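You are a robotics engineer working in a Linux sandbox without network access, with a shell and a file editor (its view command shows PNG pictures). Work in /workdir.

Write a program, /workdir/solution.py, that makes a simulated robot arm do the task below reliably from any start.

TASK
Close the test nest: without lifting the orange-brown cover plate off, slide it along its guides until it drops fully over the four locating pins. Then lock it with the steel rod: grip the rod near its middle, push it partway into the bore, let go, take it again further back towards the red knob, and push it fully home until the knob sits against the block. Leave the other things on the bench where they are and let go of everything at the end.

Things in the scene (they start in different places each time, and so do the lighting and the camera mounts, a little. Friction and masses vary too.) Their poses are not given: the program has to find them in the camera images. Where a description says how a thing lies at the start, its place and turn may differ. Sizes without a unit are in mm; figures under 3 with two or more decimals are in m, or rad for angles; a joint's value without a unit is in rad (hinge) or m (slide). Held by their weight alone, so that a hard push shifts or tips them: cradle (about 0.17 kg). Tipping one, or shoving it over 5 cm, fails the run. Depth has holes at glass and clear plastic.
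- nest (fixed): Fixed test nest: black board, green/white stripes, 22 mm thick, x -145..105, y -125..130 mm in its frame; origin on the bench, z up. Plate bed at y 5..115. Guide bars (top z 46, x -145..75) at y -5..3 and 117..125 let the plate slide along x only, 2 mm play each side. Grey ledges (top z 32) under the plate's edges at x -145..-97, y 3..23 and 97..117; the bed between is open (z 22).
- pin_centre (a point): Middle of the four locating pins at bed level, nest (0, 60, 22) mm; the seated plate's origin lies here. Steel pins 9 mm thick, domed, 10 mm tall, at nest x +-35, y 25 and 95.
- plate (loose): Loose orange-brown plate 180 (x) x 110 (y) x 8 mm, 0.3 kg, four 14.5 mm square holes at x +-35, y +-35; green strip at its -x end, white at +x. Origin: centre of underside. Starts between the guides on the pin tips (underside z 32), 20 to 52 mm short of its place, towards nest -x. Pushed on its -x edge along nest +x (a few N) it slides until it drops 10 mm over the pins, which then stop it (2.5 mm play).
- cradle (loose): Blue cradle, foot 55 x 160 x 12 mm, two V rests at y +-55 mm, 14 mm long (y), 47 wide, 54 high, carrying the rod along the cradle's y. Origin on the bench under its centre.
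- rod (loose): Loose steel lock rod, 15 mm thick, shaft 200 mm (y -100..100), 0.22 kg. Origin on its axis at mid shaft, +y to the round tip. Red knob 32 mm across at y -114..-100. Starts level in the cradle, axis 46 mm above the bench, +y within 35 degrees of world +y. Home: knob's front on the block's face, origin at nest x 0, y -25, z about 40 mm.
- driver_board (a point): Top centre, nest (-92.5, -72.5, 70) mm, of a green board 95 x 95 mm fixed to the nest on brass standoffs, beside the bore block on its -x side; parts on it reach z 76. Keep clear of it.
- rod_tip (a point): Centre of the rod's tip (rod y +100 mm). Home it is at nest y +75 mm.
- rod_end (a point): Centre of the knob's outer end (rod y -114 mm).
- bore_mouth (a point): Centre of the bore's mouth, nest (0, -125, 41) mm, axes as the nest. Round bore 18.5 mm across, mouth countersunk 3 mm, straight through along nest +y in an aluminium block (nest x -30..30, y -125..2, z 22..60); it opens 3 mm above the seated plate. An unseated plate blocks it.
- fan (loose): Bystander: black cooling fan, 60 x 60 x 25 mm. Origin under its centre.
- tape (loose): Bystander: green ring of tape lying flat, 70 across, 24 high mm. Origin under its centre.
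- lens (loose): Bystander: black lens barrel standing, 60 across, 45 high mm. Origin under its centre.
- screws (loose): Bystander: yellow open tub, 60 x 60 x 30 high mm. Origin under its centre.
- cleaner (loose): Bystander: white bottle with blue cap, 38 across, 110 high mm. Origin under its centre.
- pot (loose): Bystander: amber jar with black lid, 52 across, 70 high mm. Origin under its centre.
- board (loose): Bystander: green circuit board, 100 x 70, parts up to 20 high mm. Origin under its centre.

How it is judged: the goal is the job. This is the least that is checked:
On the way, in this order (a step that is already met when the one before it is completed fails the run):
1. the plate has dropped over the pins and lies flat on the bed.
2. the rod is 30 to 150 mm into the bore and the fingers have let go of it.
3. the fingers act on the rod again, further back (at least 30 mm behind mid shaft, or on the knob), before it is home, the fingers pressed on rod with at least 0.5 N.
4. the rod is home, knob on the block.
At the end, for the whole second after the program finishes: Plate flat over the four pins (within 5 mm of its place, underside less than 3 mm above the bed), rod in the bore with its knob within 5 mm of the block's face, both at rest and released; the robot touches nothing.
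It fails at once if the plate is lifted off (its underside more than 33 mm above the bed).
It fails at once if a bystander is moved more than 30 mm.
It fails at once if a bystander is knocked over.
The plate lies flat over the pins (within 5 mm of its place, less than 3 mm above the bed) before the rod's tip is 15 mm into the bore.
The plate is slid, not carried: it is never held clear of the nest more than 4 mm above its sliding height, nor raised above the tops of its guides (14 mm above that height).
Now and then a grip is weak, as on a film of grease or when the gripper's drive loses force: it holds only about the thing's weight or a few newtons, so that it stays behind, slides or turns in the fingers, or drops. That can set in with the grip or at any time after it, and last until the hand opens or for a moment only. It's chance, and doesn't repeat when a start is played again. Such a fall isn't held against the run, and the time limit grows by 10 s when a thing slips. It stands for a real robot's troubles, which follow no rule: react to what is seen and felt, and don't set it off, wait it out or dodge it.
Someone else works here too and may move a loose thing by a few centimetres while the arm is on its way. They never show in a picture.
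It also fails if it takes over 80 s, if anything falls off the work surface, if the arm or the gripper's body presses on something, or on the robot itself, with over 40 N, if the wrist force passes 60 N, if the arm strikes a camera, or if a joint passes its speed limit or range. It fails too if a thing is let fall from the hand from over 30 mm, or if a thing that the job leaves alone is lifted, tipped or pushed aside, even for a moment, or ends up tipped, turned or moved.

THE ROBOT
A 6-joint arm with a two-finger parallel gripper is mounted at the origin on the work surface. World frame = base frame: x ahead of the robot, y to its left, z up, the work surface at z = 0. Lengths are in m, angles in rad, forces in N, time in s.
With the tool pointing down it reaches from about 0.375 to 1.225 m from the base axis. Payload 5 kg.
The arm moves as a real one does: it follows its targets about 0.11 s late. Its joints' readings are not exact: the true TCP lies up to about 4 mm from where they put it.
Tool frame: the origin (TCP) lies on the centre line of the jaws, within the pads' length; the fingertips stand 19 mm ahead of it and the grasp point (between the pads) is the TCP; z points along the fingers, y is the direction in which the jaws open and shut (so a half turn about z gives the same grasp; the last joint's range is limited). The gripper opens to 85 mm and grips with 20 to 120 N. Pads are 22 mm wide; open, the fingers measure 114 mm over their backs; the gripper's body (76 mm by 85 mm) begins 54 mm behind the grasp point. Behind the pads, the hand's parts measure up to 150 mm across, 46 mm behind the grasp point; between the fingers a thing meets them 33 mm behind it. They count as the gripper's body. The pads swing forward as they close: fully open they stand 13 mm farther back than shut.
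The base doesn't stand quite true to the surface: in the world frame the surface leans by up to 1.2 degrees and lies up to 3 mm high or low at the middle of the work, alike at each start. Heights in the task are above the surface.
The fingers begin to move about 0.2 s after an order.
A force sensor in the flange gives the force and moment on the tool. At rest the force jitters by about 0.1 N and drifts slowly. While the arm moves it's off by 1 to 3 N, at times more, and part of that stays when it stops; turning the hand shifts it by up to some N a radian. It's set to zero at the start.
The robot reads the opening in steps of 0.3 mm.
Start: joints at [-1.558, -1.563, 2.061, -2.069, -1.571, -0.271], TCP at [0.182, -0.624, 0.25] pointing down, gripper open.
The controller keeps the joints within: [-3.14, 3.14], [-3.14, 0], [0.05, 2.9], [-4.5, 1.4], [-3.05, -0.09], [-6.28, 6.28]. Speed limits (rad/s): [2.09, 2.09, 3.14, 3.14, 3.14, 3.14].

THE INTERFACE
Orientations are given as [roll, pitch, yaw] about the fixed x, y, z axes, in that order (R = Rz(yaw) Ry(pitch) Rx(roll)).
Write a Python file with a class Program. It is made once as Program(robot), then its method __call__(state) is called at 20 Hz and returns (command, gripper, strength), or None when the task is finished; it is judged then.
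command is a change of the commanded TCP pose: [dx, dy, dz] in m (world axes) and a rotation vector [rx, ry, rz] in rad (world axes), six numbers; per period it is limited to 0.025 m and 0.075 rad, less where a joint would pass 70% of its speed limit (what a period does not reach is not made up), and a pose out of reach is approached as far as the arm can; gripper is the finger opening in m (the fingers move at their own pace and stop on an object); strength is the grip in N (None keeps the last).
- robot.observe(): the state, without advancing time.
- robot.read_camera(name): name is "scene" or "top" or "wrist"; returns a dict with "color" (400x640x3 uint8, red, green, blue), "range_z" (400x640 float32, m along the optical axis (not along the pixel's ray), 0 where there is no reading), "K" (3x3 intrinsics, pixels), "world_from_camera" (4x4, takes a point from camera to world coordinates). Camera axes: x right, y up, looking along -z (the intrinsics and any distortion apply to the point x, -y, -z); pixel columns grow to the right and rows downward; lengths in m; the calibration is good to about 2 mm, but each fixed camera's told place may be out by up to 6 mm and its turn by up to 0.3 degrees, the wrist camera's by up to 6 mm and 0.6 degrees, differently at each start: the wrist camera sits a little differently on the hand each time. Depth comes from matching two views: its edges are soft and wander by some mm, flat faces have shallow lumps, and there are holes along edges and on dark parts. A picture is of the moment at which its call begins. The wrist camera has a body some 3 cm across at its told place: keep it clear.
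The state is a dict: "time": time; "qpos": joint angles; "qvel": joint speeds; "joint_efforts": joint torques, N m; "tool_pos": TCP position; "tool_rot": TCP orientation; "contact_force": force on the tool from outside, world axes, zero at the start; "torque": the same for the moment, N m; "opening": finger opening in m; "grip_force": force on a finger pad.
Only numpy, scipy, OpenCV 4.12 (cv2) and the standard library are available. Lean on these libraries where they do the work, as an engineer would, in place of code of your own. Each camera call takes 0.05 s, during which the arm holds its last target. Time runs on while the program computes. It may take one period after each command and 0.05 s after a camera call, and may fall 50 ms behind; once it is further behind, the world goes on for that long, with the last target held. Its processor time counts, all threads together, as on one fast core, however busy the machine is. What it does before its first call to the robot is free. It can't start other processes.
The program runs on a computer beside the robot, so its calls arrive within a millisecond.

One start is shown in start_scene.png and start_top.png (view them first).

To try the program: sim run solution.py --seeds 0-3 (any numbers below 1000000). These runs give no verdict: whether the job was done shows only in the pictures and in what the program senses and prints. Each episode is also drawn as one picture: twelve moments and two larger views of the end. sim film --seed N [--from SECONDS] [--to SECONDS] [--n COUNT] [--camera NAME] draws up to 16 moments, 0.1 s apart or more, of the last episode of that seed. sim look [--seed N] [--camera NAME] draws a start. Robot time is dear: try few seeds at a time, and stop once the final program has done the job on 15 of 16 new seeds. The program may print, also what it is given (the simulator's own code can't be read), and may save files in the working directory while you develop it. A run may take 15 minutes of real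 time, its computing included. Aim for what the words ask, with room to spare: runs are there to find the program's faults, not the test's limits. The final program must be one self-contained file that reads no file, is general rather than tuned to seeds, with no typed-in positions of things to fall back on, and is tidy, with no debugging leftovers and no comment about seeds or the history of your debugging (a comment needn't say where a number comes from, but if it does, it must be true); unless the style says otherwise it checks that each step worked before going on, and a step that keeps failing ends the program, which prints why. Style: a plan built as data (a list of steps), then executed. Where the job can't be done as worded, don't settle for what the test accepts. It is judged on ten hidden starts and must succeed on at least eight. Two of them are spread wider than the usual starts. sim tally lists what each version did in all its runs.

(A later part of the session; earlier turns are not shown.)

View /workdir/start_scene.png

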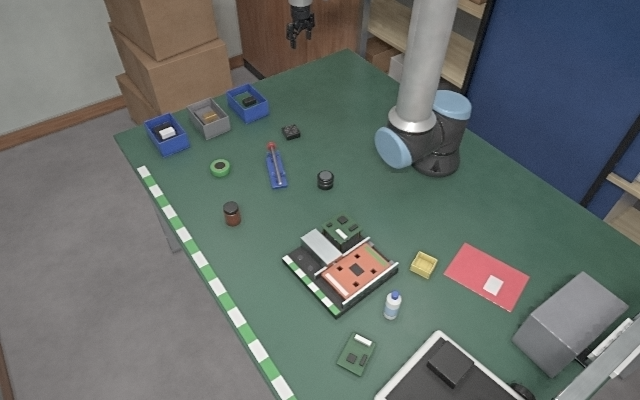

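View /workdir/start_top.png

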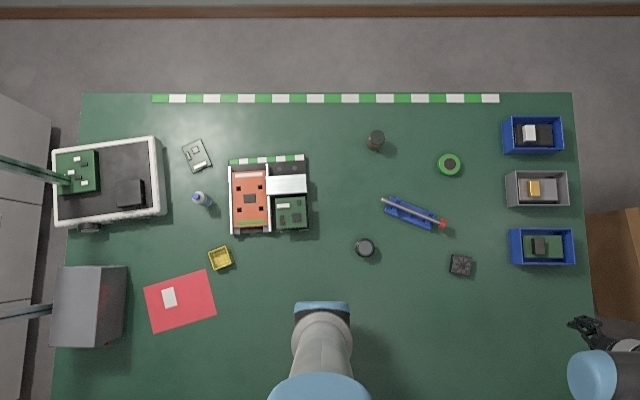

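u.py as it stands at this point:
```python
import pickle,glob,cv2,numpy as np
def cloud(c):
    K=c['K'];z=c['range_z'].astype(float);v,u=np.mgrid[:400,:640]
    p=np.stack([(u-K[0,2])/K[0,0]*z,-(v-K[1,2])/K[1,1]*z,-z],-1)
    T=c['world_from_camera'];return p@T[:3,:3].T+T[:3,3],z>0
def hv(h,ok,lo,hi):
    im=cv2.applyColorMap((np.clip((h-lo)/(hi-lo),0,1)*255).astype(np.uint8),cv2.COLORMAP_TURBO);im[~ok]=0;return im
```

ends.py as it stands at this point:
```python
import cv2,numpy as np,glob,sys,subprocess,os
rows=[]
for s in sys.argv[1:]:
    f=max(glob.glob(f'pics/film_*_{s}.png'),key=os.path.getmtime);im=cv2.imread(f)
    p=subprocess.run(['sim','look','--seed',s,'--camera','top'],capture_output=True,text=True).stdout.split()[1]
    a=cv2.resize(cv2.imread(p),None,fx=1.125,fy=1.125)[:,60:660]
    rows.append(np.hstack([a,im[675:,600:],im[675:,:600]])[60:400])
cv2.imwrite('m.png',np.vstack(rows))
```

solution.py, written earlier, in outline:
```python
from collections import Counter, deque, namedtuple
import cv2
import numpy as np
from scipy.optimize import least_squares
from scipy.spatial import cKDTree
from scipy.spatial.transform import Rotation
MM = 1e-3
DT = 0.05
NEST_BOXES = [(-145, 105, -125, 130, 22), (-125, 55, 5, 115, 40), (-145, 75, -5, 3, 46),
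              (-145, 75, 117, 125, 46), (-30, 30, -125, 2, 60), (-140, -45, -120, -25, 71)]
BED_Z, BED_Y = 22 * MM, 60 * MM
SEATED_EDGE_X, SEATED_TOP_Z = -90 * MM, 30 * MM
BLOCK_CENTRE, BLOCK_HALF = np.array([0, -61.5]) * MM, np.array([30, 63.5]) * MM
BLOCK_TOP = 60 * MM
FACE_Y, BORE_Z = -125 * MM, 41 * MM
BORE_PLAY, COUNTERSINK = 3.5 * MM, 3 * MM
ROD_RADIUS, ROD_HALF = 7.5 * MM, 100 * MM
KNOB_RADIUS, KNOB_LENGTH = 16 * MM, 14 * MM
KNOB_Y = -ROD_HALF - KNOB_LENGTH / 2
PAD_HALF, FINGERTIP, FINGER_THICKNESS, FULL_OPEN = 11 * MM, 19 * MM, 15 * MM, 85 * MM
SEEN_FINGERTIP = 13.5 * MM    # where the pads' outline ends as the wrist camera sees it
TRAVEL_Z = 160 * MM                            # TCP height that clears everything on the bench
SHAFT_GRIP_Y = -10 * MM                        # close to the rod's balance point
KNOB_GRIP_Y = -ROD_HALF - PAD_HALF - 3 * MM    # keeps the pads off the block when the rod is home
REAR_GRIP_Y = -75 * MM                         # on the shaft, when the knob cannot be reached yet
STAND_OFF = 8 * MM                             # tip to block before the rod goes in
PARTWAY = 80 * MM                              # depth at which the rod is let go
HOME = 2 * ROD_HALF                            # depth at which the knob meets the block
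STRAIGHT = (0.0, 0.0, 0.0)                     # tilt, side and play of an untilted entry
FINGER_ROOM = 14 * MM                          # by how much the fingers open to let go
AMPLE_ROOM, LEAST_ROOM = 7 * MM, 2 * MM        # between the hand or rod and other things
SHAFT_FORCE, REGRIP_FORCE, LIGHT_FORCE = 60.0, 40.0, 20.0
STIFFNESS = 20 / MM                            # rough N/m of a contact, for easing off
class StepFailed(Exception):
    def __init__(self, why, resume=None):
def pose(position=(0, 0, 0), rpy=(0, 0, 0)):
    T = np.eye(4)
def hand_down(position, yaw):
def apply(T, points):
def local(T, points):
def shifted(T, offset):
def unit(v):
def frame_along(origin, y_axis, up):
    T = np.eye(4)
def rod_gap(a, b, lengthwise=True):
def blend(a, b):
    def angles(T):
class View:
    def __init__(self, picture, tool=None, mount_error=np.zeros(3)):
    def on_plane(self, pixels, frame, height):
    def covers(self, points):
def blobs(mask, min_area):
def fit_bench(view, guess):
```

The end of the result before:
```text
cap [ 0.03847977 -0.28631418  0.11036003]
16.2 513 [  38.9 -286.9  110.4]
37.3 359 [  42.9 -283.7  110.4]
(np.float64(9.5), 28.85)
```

```bash
cd /workdir; cat > t6.py <<'E'
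from u import *
import solution as S
R=pickle.load(open('d/run_1799219008482.pkl','rb'));ims=[]
for c in R['pics']:
    if c['name']=='wrist' and round(c['st']['time'],1) in(16.2,37.3):
        v=S.View(c,S.pose(c['st']['tool_pos'],c['st']['tool_rot']),R['err'])
        Y,X=np.mgrid[-.255:-.315:-.00015,.01:.07:.00015];p=S.local(v.camera,S.apply(R['nest'],np.dstack([X,Y,X*0+.11])));K=v.K
        im=cv2.remap(v.color[...,::-1].copy(),(K[0,2]-K[0,0]*p[...,0]/p[...,2]).astype('f4'),(K[1,2]+K[1,1]*p[...,1]/p[...,2]).astype('f4'),1)
        cv2.circle(im,(int(28.9/.15),int(31.9/.15)),60,(0,255,255));ims.append(im)
cv2.imwrite('m.png',np.hstack(ims))
E
python3 t6.py
```

View /workdir/m.png

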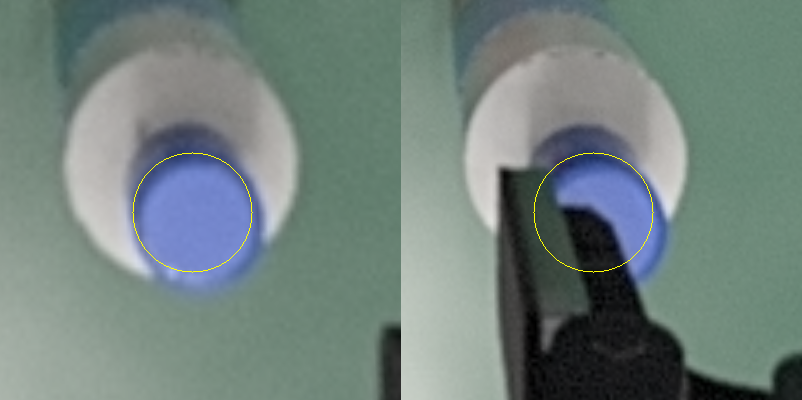

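```bash
cd /workdir; md5sum solution.py; sim run solution.py --seeds 3000-3003 | grep -v drawn; python3 ends.py 3000 3001 3002 3003
```

View /workdir/m.png

```text
d3313f6b33e259de2a2886f538ab27db  solution.py
seed 3000: ran (46.47 s, 0.32 s of it while the program computed)
  peaks (forces smoothed over 0.04 s; joint_speed as a share of its limit): {'wrist_N': 11.92, 'joint_speed': 0.59}
  printed:
    Done: the plate is over its pins and the rod is home.
seed 3001: ran (44.55 s, 0.35 s of it while the program computed)
  peaks (forces smoothed over 0.04 s; joint_speed as a share of its limit): {'wrist_N': 12.85, 'joint_speed': 0.51}
  printed:
    Done: the plate is over its pins and the rod is home.
seed 3002: ran (54.32 s, 0.32 s of it while the program computed)
  peaks (forces smoothed over 0.04 s; joint_speed as a share of its limit): {'wrist_N': 14.07, 'joint_speed': 0.57}
  printed:
    'take the knob' failed: the grip is weak
    'take the knob' failed: the grip is weak
    Done: the plate is over its pins and the rod is home.
seed 3003: ran (45.04 s, 0.39 s of it while the program computed)
  peaks (forces smoothed over 0.04 s; joint_speed as a share of its limit): {'wrist_N': 13.34, 'joint_speed': 0.53}
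  printed:
    Done: the plate is over its pins and the rod is home.
4 run
```

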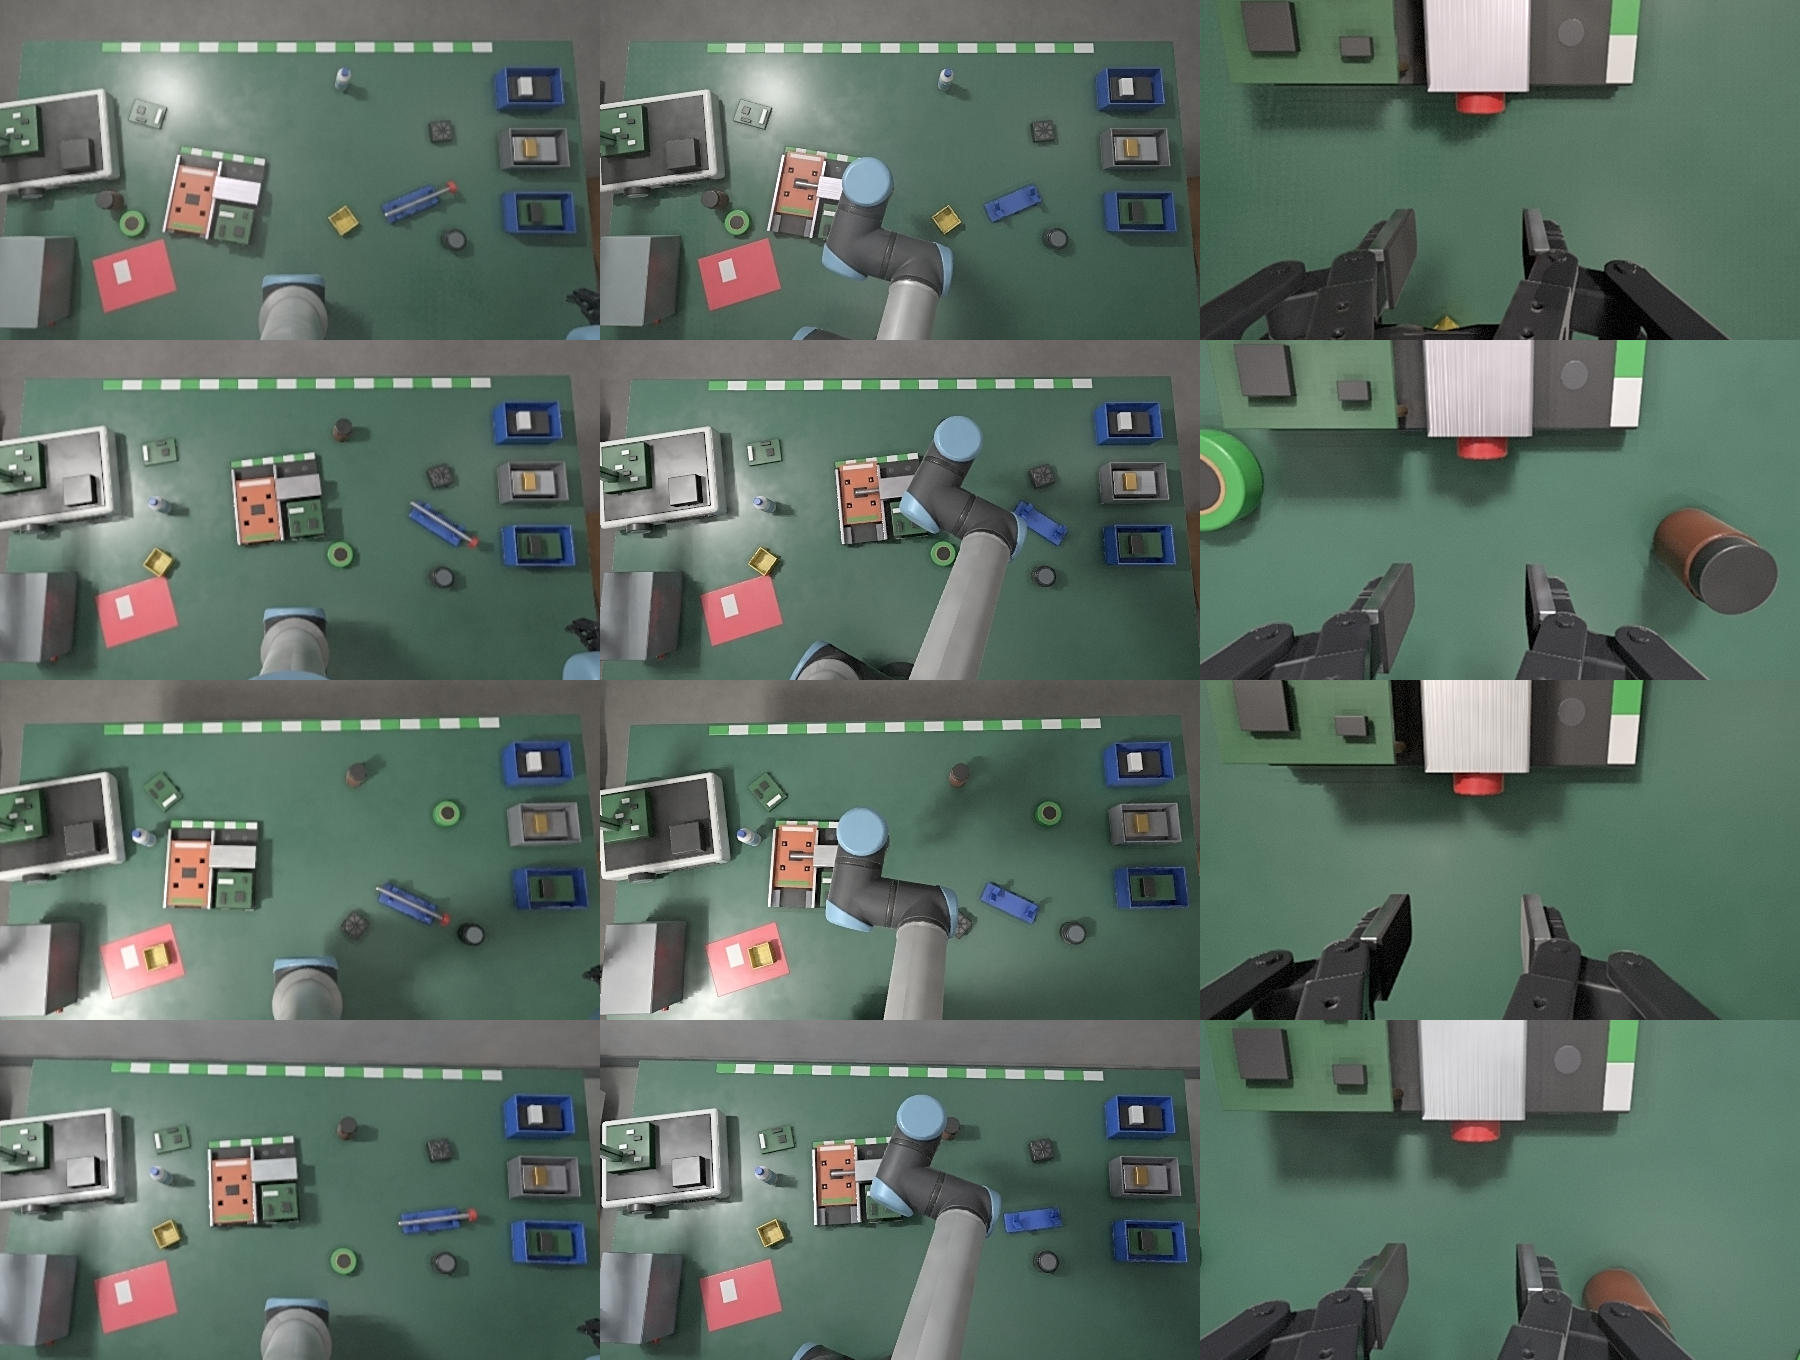

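```bash
cd /workdir; sim run solution.py --seeds 3004-3007 | grep -v drawn; python3 ends.py 3004 3005 3006 3007
```

View /workdir/m.png

```text
seed 3004: ran (44.47 s, 0.42 s of it while the program computed)
  peaks (forces smoothed over 0.04 s; joint_speed as a share of its limit): {'wrist_N': 13.83, 'joint_speed': 0.51}
  printed:
    Done: the plate is over its pins and the rod is home.
seed 3005: ran (44.08 s, 0.33 s of it while the program computed)
  peaks (forces smoothed over 0.04 s; joint_speed as a share of its limit): {'wrist_N': 12.41, 'joint_speed': 0.54}
  printed:
    Done: the plate is over its pins and the rod is home.
seed 3006: ran (51.73 s, 0.38 s of it while the program computed)
  peaks (forces smoothed over 0.04 s; joint_speed as a share of its limit): {'wrist_N': 22.47, 'joint_speed': 0.52}
  printed:
    'take the shaft' failed: the rod has turned or slid in the fingers
    Done: the plate is over its pins and the rod is home.
seed 3007: ran (52.23 s, 0.38 s of it while the program computed)
  peaks (forces smoothed over 0.04 s; joint_speed as a share of its limit): {'wrist_N': 33.51, 'joint_speed': 0.55}
  printed:
    'take the shaft' failed: the rod has turned or slid in the fingers
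    Done: the plate is over its pins and the rod is home.
4 run
```

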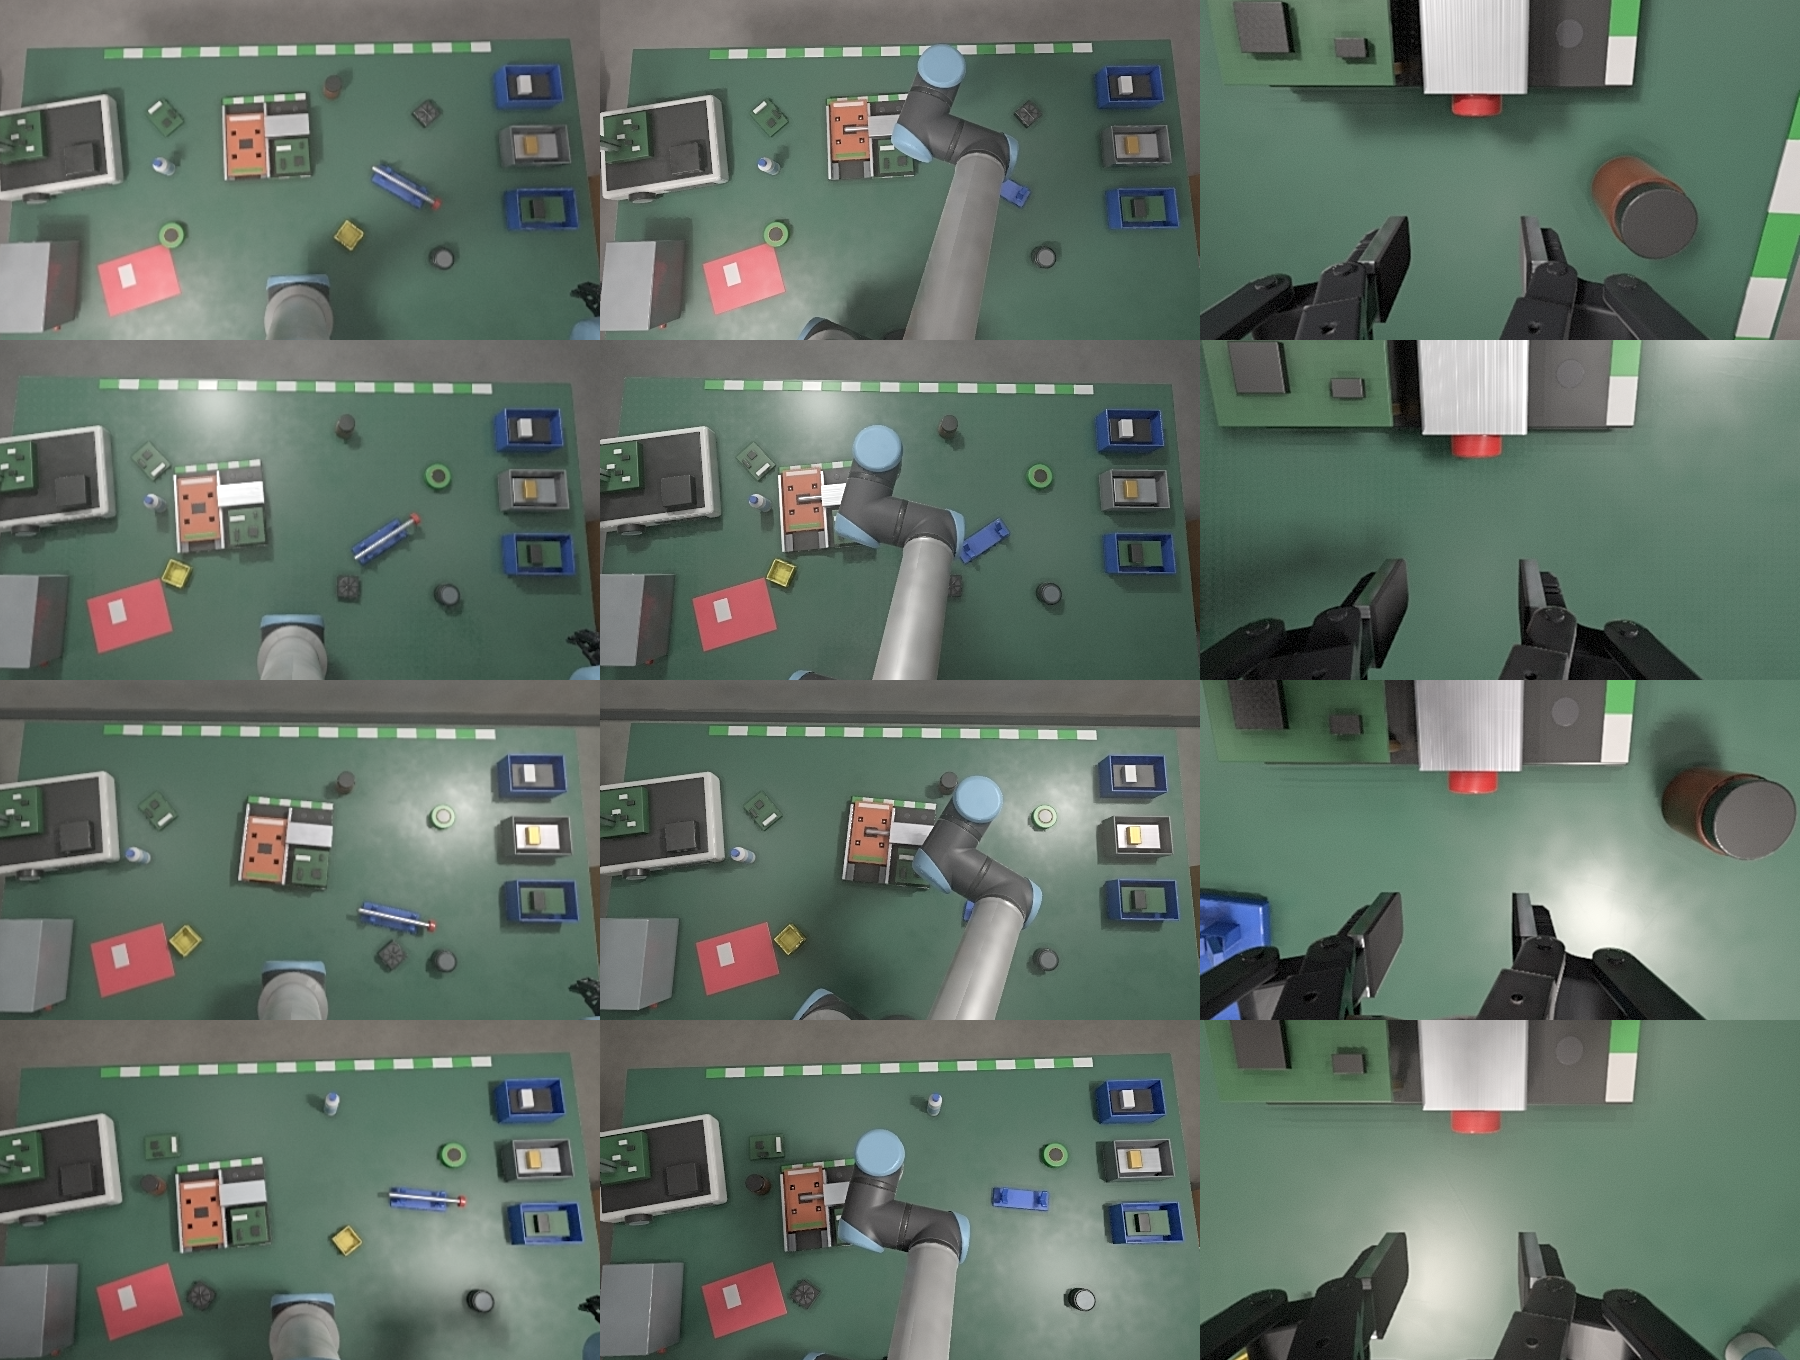

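```bash
cd /workdir; sim film --seed 3007 --from 21.2 --to 24.2 --n 16 --camera wrist
```

View /workdir/pics/part_5_3007.png

```text
picture: /workdir/pics/part_5_3007.png
```

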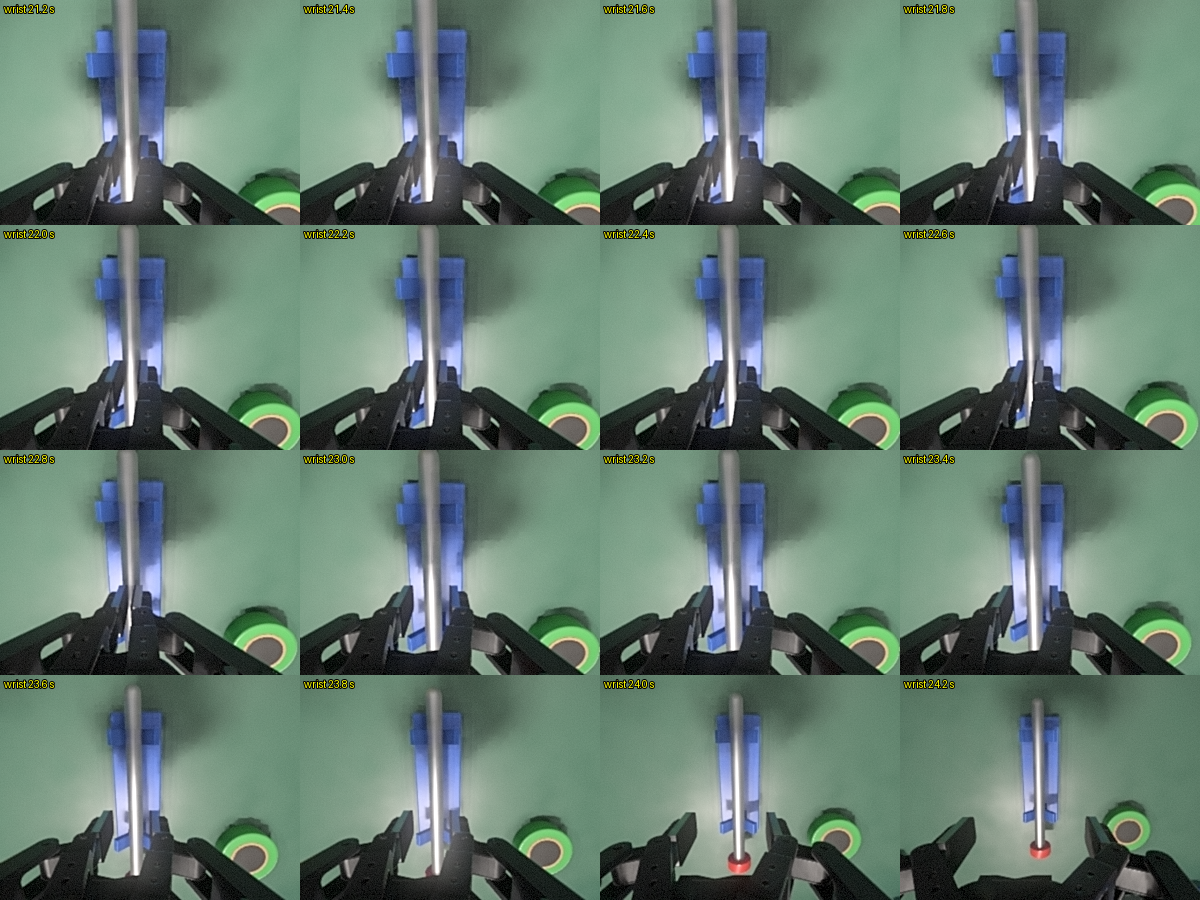

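```bash
cd /workdir; sim run solution.py --seeds 3008-3011 | grep -v drawn; python3 ends.py 3008 3009 3010 3011
```

View /workdir/m.png

```text
seed 3008: ran (44.02 s, 0.32 s of it while the program computed)
  peaks (forces smoothed over 0.04 s; joint_speed as a share of its limit): {'wrist_N': 13.87, 'joint_speed': 0.52}
  printed:
    Done: the plate is over its pins and the rod is home.
seed 3009: ran (44.5 s, 0.35 s of it while the program computed)
  peaks (forces smoothed over 0.04 s; joint_speed as a share of its limit): {'wrist_N': 13.82, 'joint_speed': 0.54}
  printed:
    Done: the plate is over its pins and the rod is home.
seed 3010: ran (45.33 s, 0.33 s of it while the program computed)
  peaks (forces smoothed over 0.04 s; joint_speed as a share of its limit): {'wrist_N': 12.04, 'joint_speed': 0.55}
  printed:
    Done: the plate is over its pins and the rod is home.
seed 3011: ran (45.11 s, 0.36 s of it while the program computed)
  peaks (forces smoothed over 0.04 s; joint_speed as a share of its limit): {'wrist_N': 19.59, 'joint_speed': 0.52}
  printed:
    Done: the plate is over its pins and the rod is home.
4 run
```

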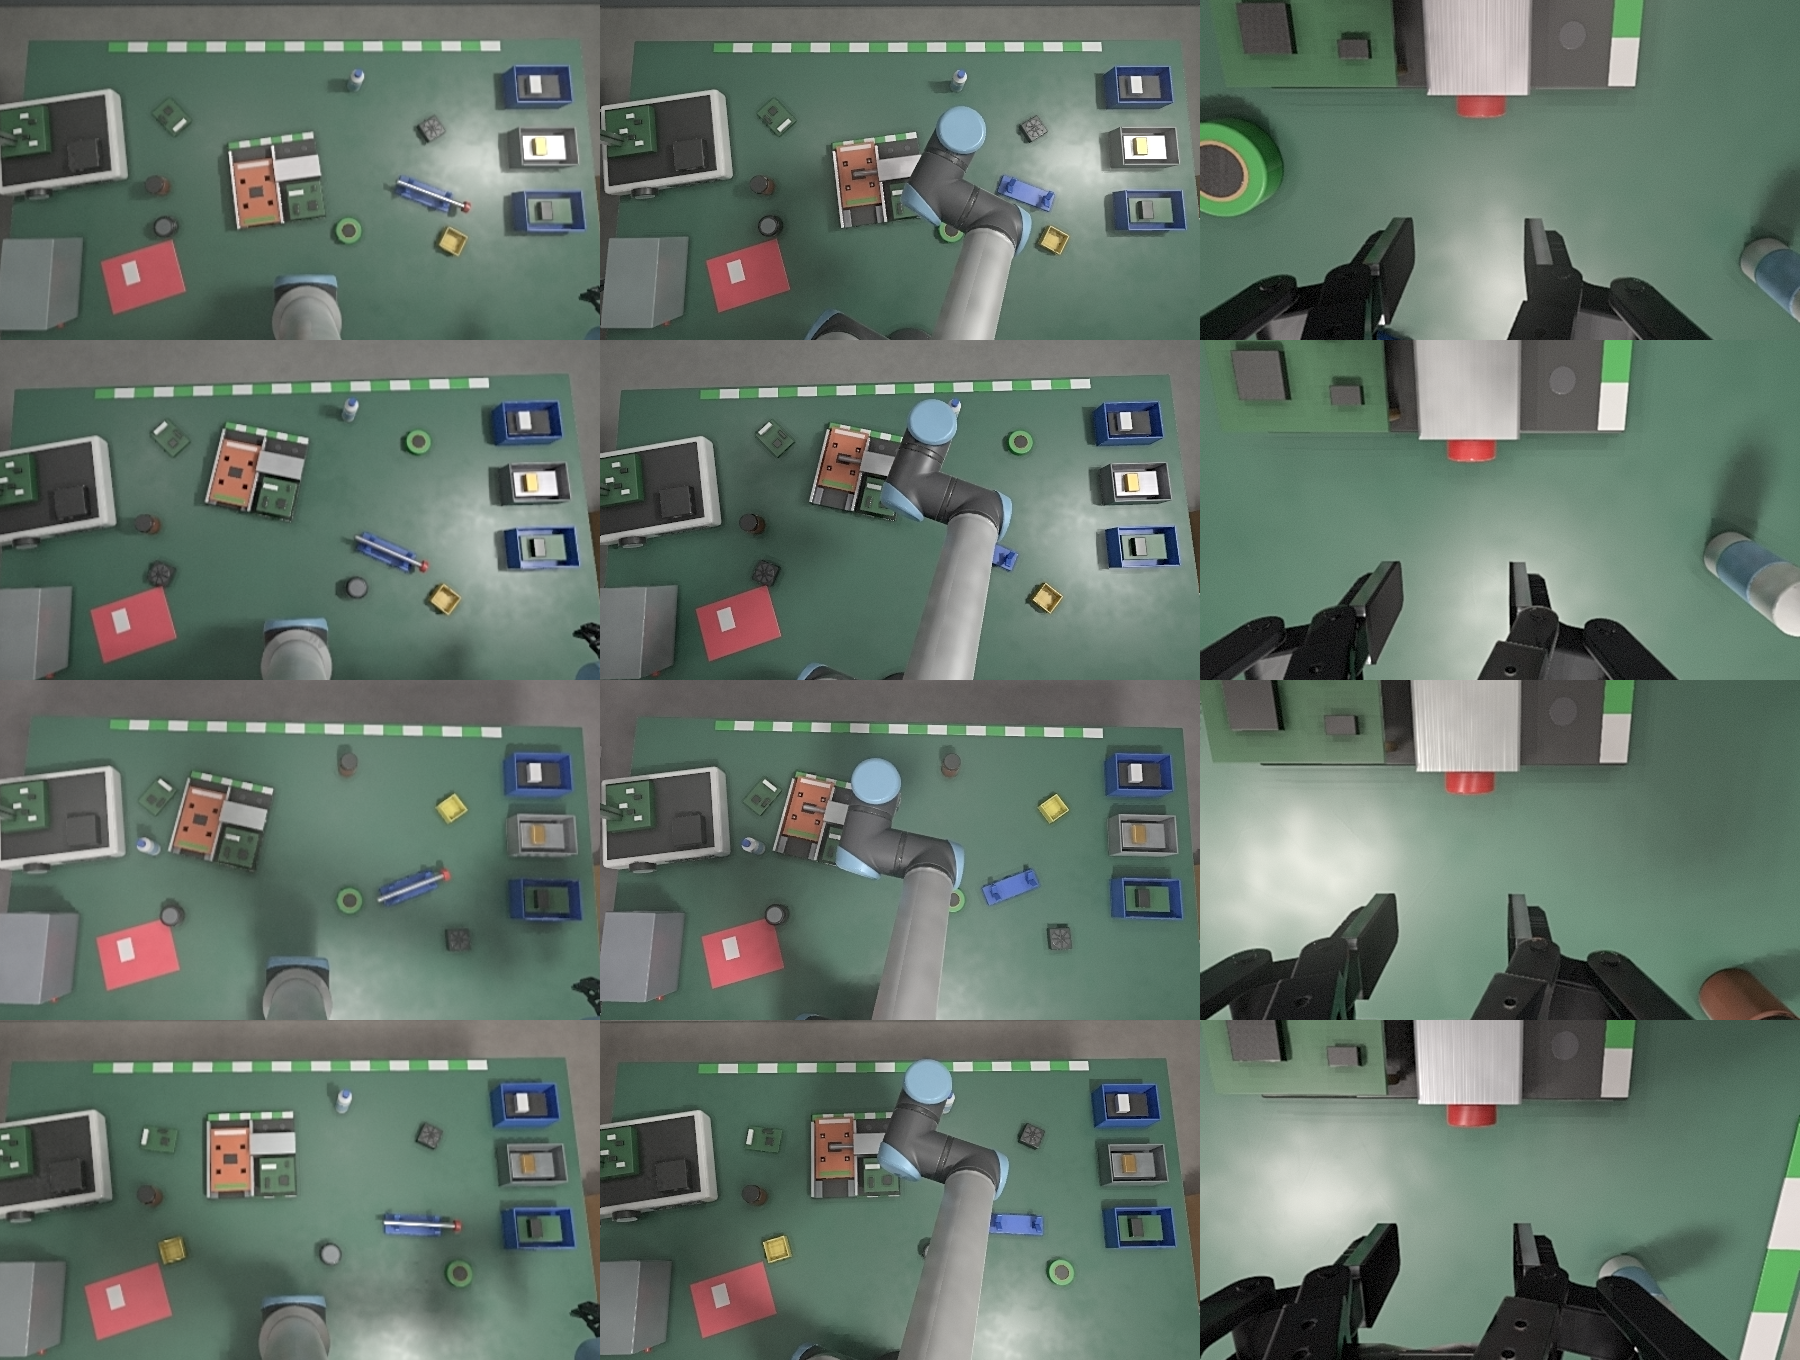

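```bash
cd /workdir; sim run solution.py --seeds 3012-3015 | grep -v drawn; python3 ends.py 3012 3013 3014 3015; md5sum solution.py; sim tally; grep -n -i -E "seed|debug|open\(|pickle" solution.py
```

View /workdir/m.png

```text
seed 3012: ran (44.68 s, 0.38 s of it while the program computed)
  peaks (forces smoothed over 0.04 s; joint_speed as a share of its limit): {'wrist_N': 12.28, 'joint_speed': 0.54}
  printed:
    Done: the plate is over its pins and the rod is home.
seed 3013: ran (44.38 s, 0.38 s of it while the program computed)
  peaks (forces smoothed over 0.04 s; joint_speed as a share of its limit): {'wrist_N': 14.17, 'joint_speed': 0.56}
  printed:
    Done: the plate is over its pins and the rod is home.
seed 3014: ran (44.89 s, 0.34 s of it while the program computed)
  peaks (forces smoothed over 0.04 s; joint_speed as a share of its limit): {'wrist_N': 13.5, 'joint_speed': 0.49}
  printed:
    Done: the plate is over its pins and the rod is home.
seed 3015: ran (42.64 s, 0.39 s of it while the program computed)
  peaks (forces smoothed over 0.04 s; joint_speed as a share of its limit): {'wrist_N': 13.55, 'joint_speed': 0.54}
  printed:
    Done: the plate is over its pins and the rod is home.
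4 run
d3313f6b33e259de2a2886f538ab27db  solution.py
versions 1-4: 5 runs
version 5, run.py: 2 runs, on seeds 11,147; peak wrist force 13 N, highest fall 3 mm, largest shift of a thing to be left alone 1 mm
version 6, run.py: 1 runs, on seeds 139; peak wrist force 13 N, highest fall 2 mm, largest shift of a thing to be left alone 0 mm
version 7, run.py: 2 runs, on seeds 2,7; peak wrist force 15 N, highest fall 3 mm, largest shift of a thing to be left alone 1 mm
version 8, run.py: 1 runs, on seeds 4; peak wrist force 20 N, highest fall 3 mm, largest shift of a thing to be left alone 1 mm
version 9, run.py: 1 runs, on seeds 60; peak wrist force 12 N, highest fall 2 mm, largest shift of a thing to be left alone 0 mm
version 10, run.py: 1 runs, on seeds 5; peak wrist force 1 N, highest fall 3 mm, largest shift of a thing to be left alone 0 mm
version 11, run.py: 1 runs, on seeds 5; peak wrist force 14 N, highest fall 4 mm, largest shift of a thing to be left alone 0 mm
version 12, solution.py: 12 runs, on seeds 1000-1011; peak wrist force 34 N, highest fall 4 mm, largest shift of a thing to be left alone 2 mm
version 13, run.py: 1 runs, on seeds 1011; peak wrist force 4 N, highest fall 0 mm, largest shift of a thing to be left alone 1 mm
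version 14, solution.py: 8 runs, on seeds 2000-2007; peak wrist force 14 N, highest fall 4 mm, largest shift of a thing to be left alone 1 mm
version 15, run.py: 1 runs, on seeds 2005; peak wrist force 12 N, highest fall 2 mm, largest shift of a thing to be left alone 0 mm
version 16, solution.py as it stands: 16 runs, on seeds 3000-3015; peak wrist force 34 N, highest fall 4 mm, largest shift of a thing to be left alone 1 mm
```

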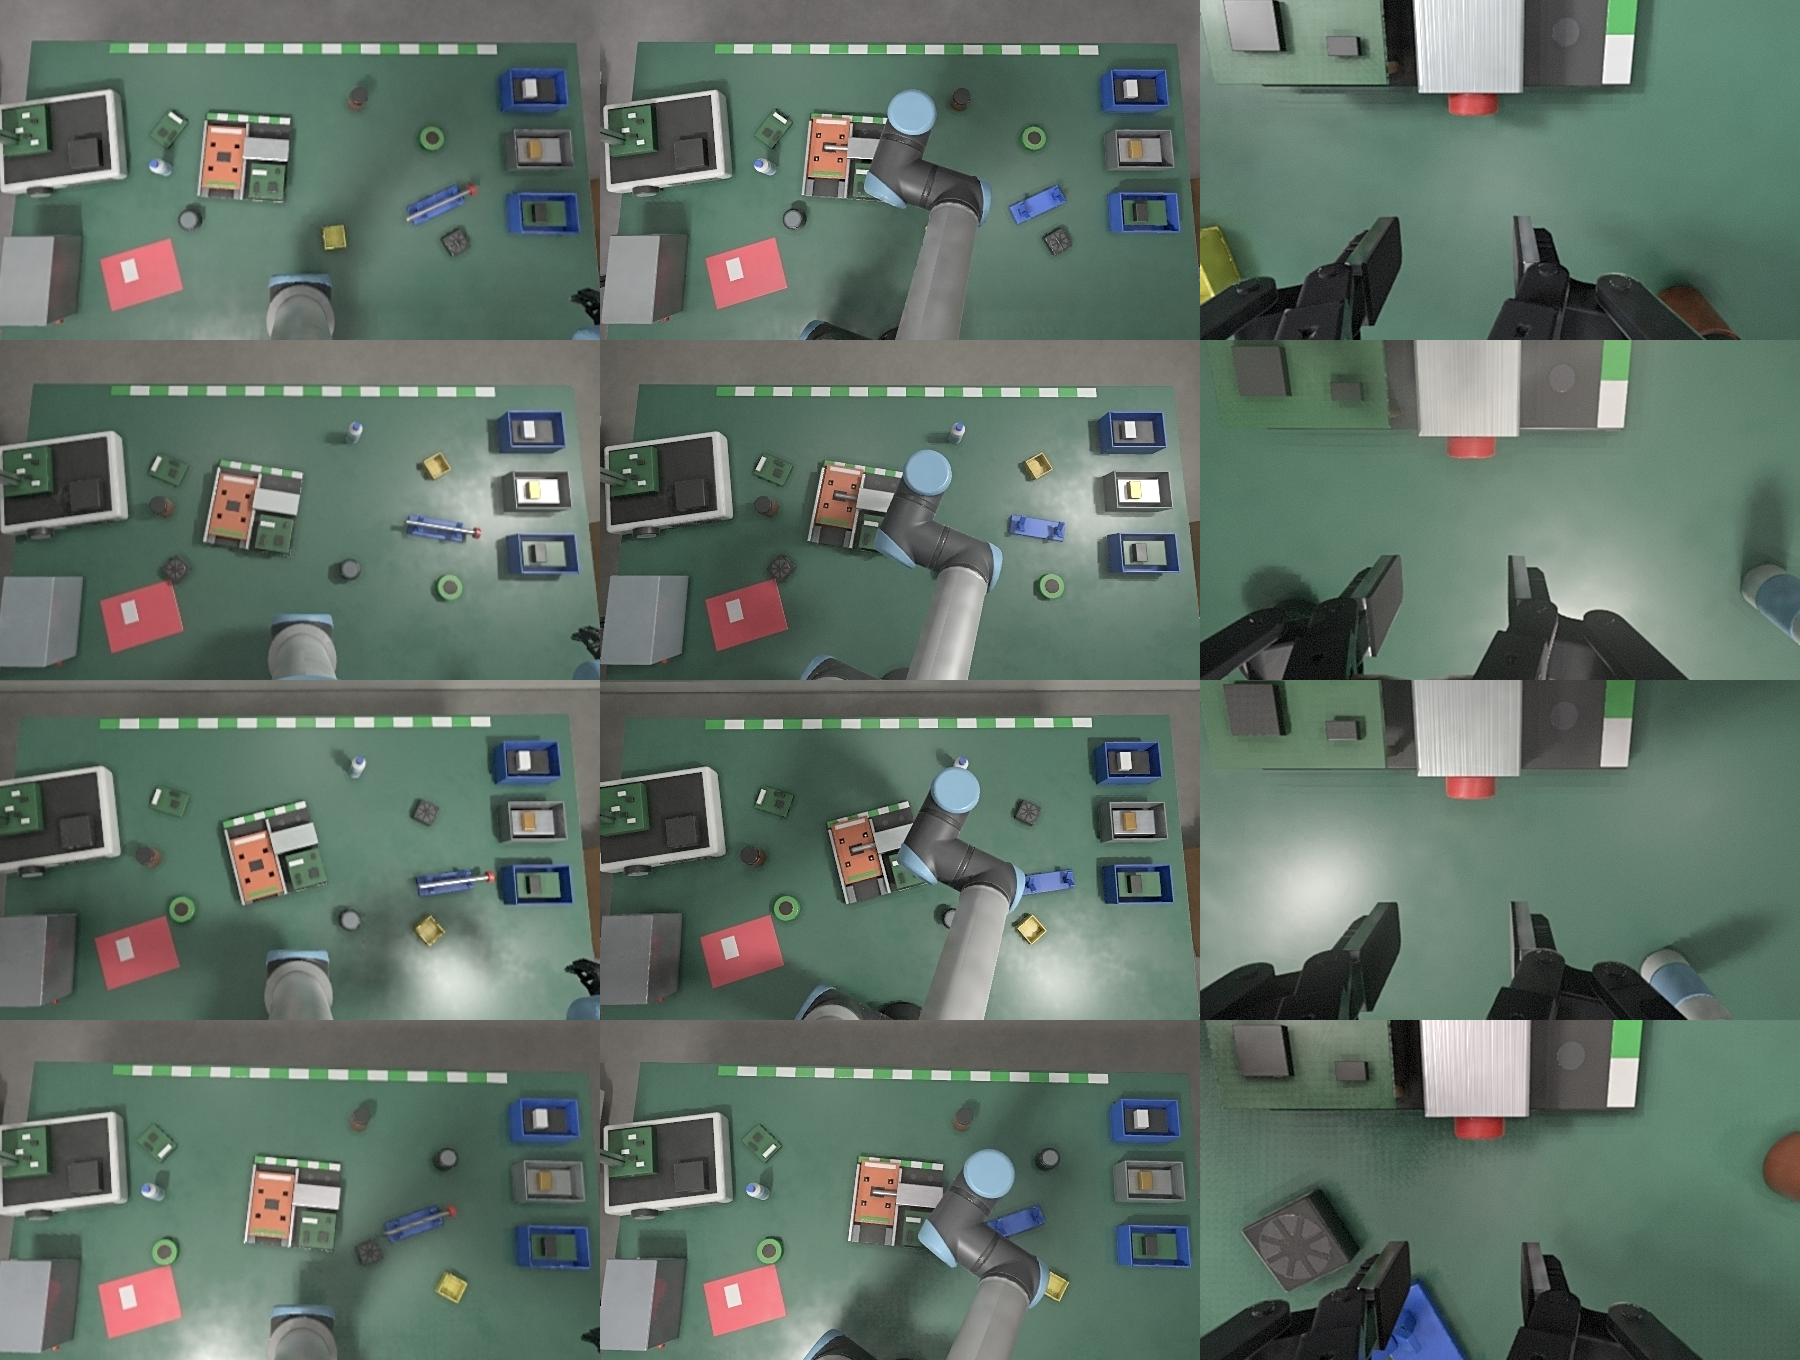

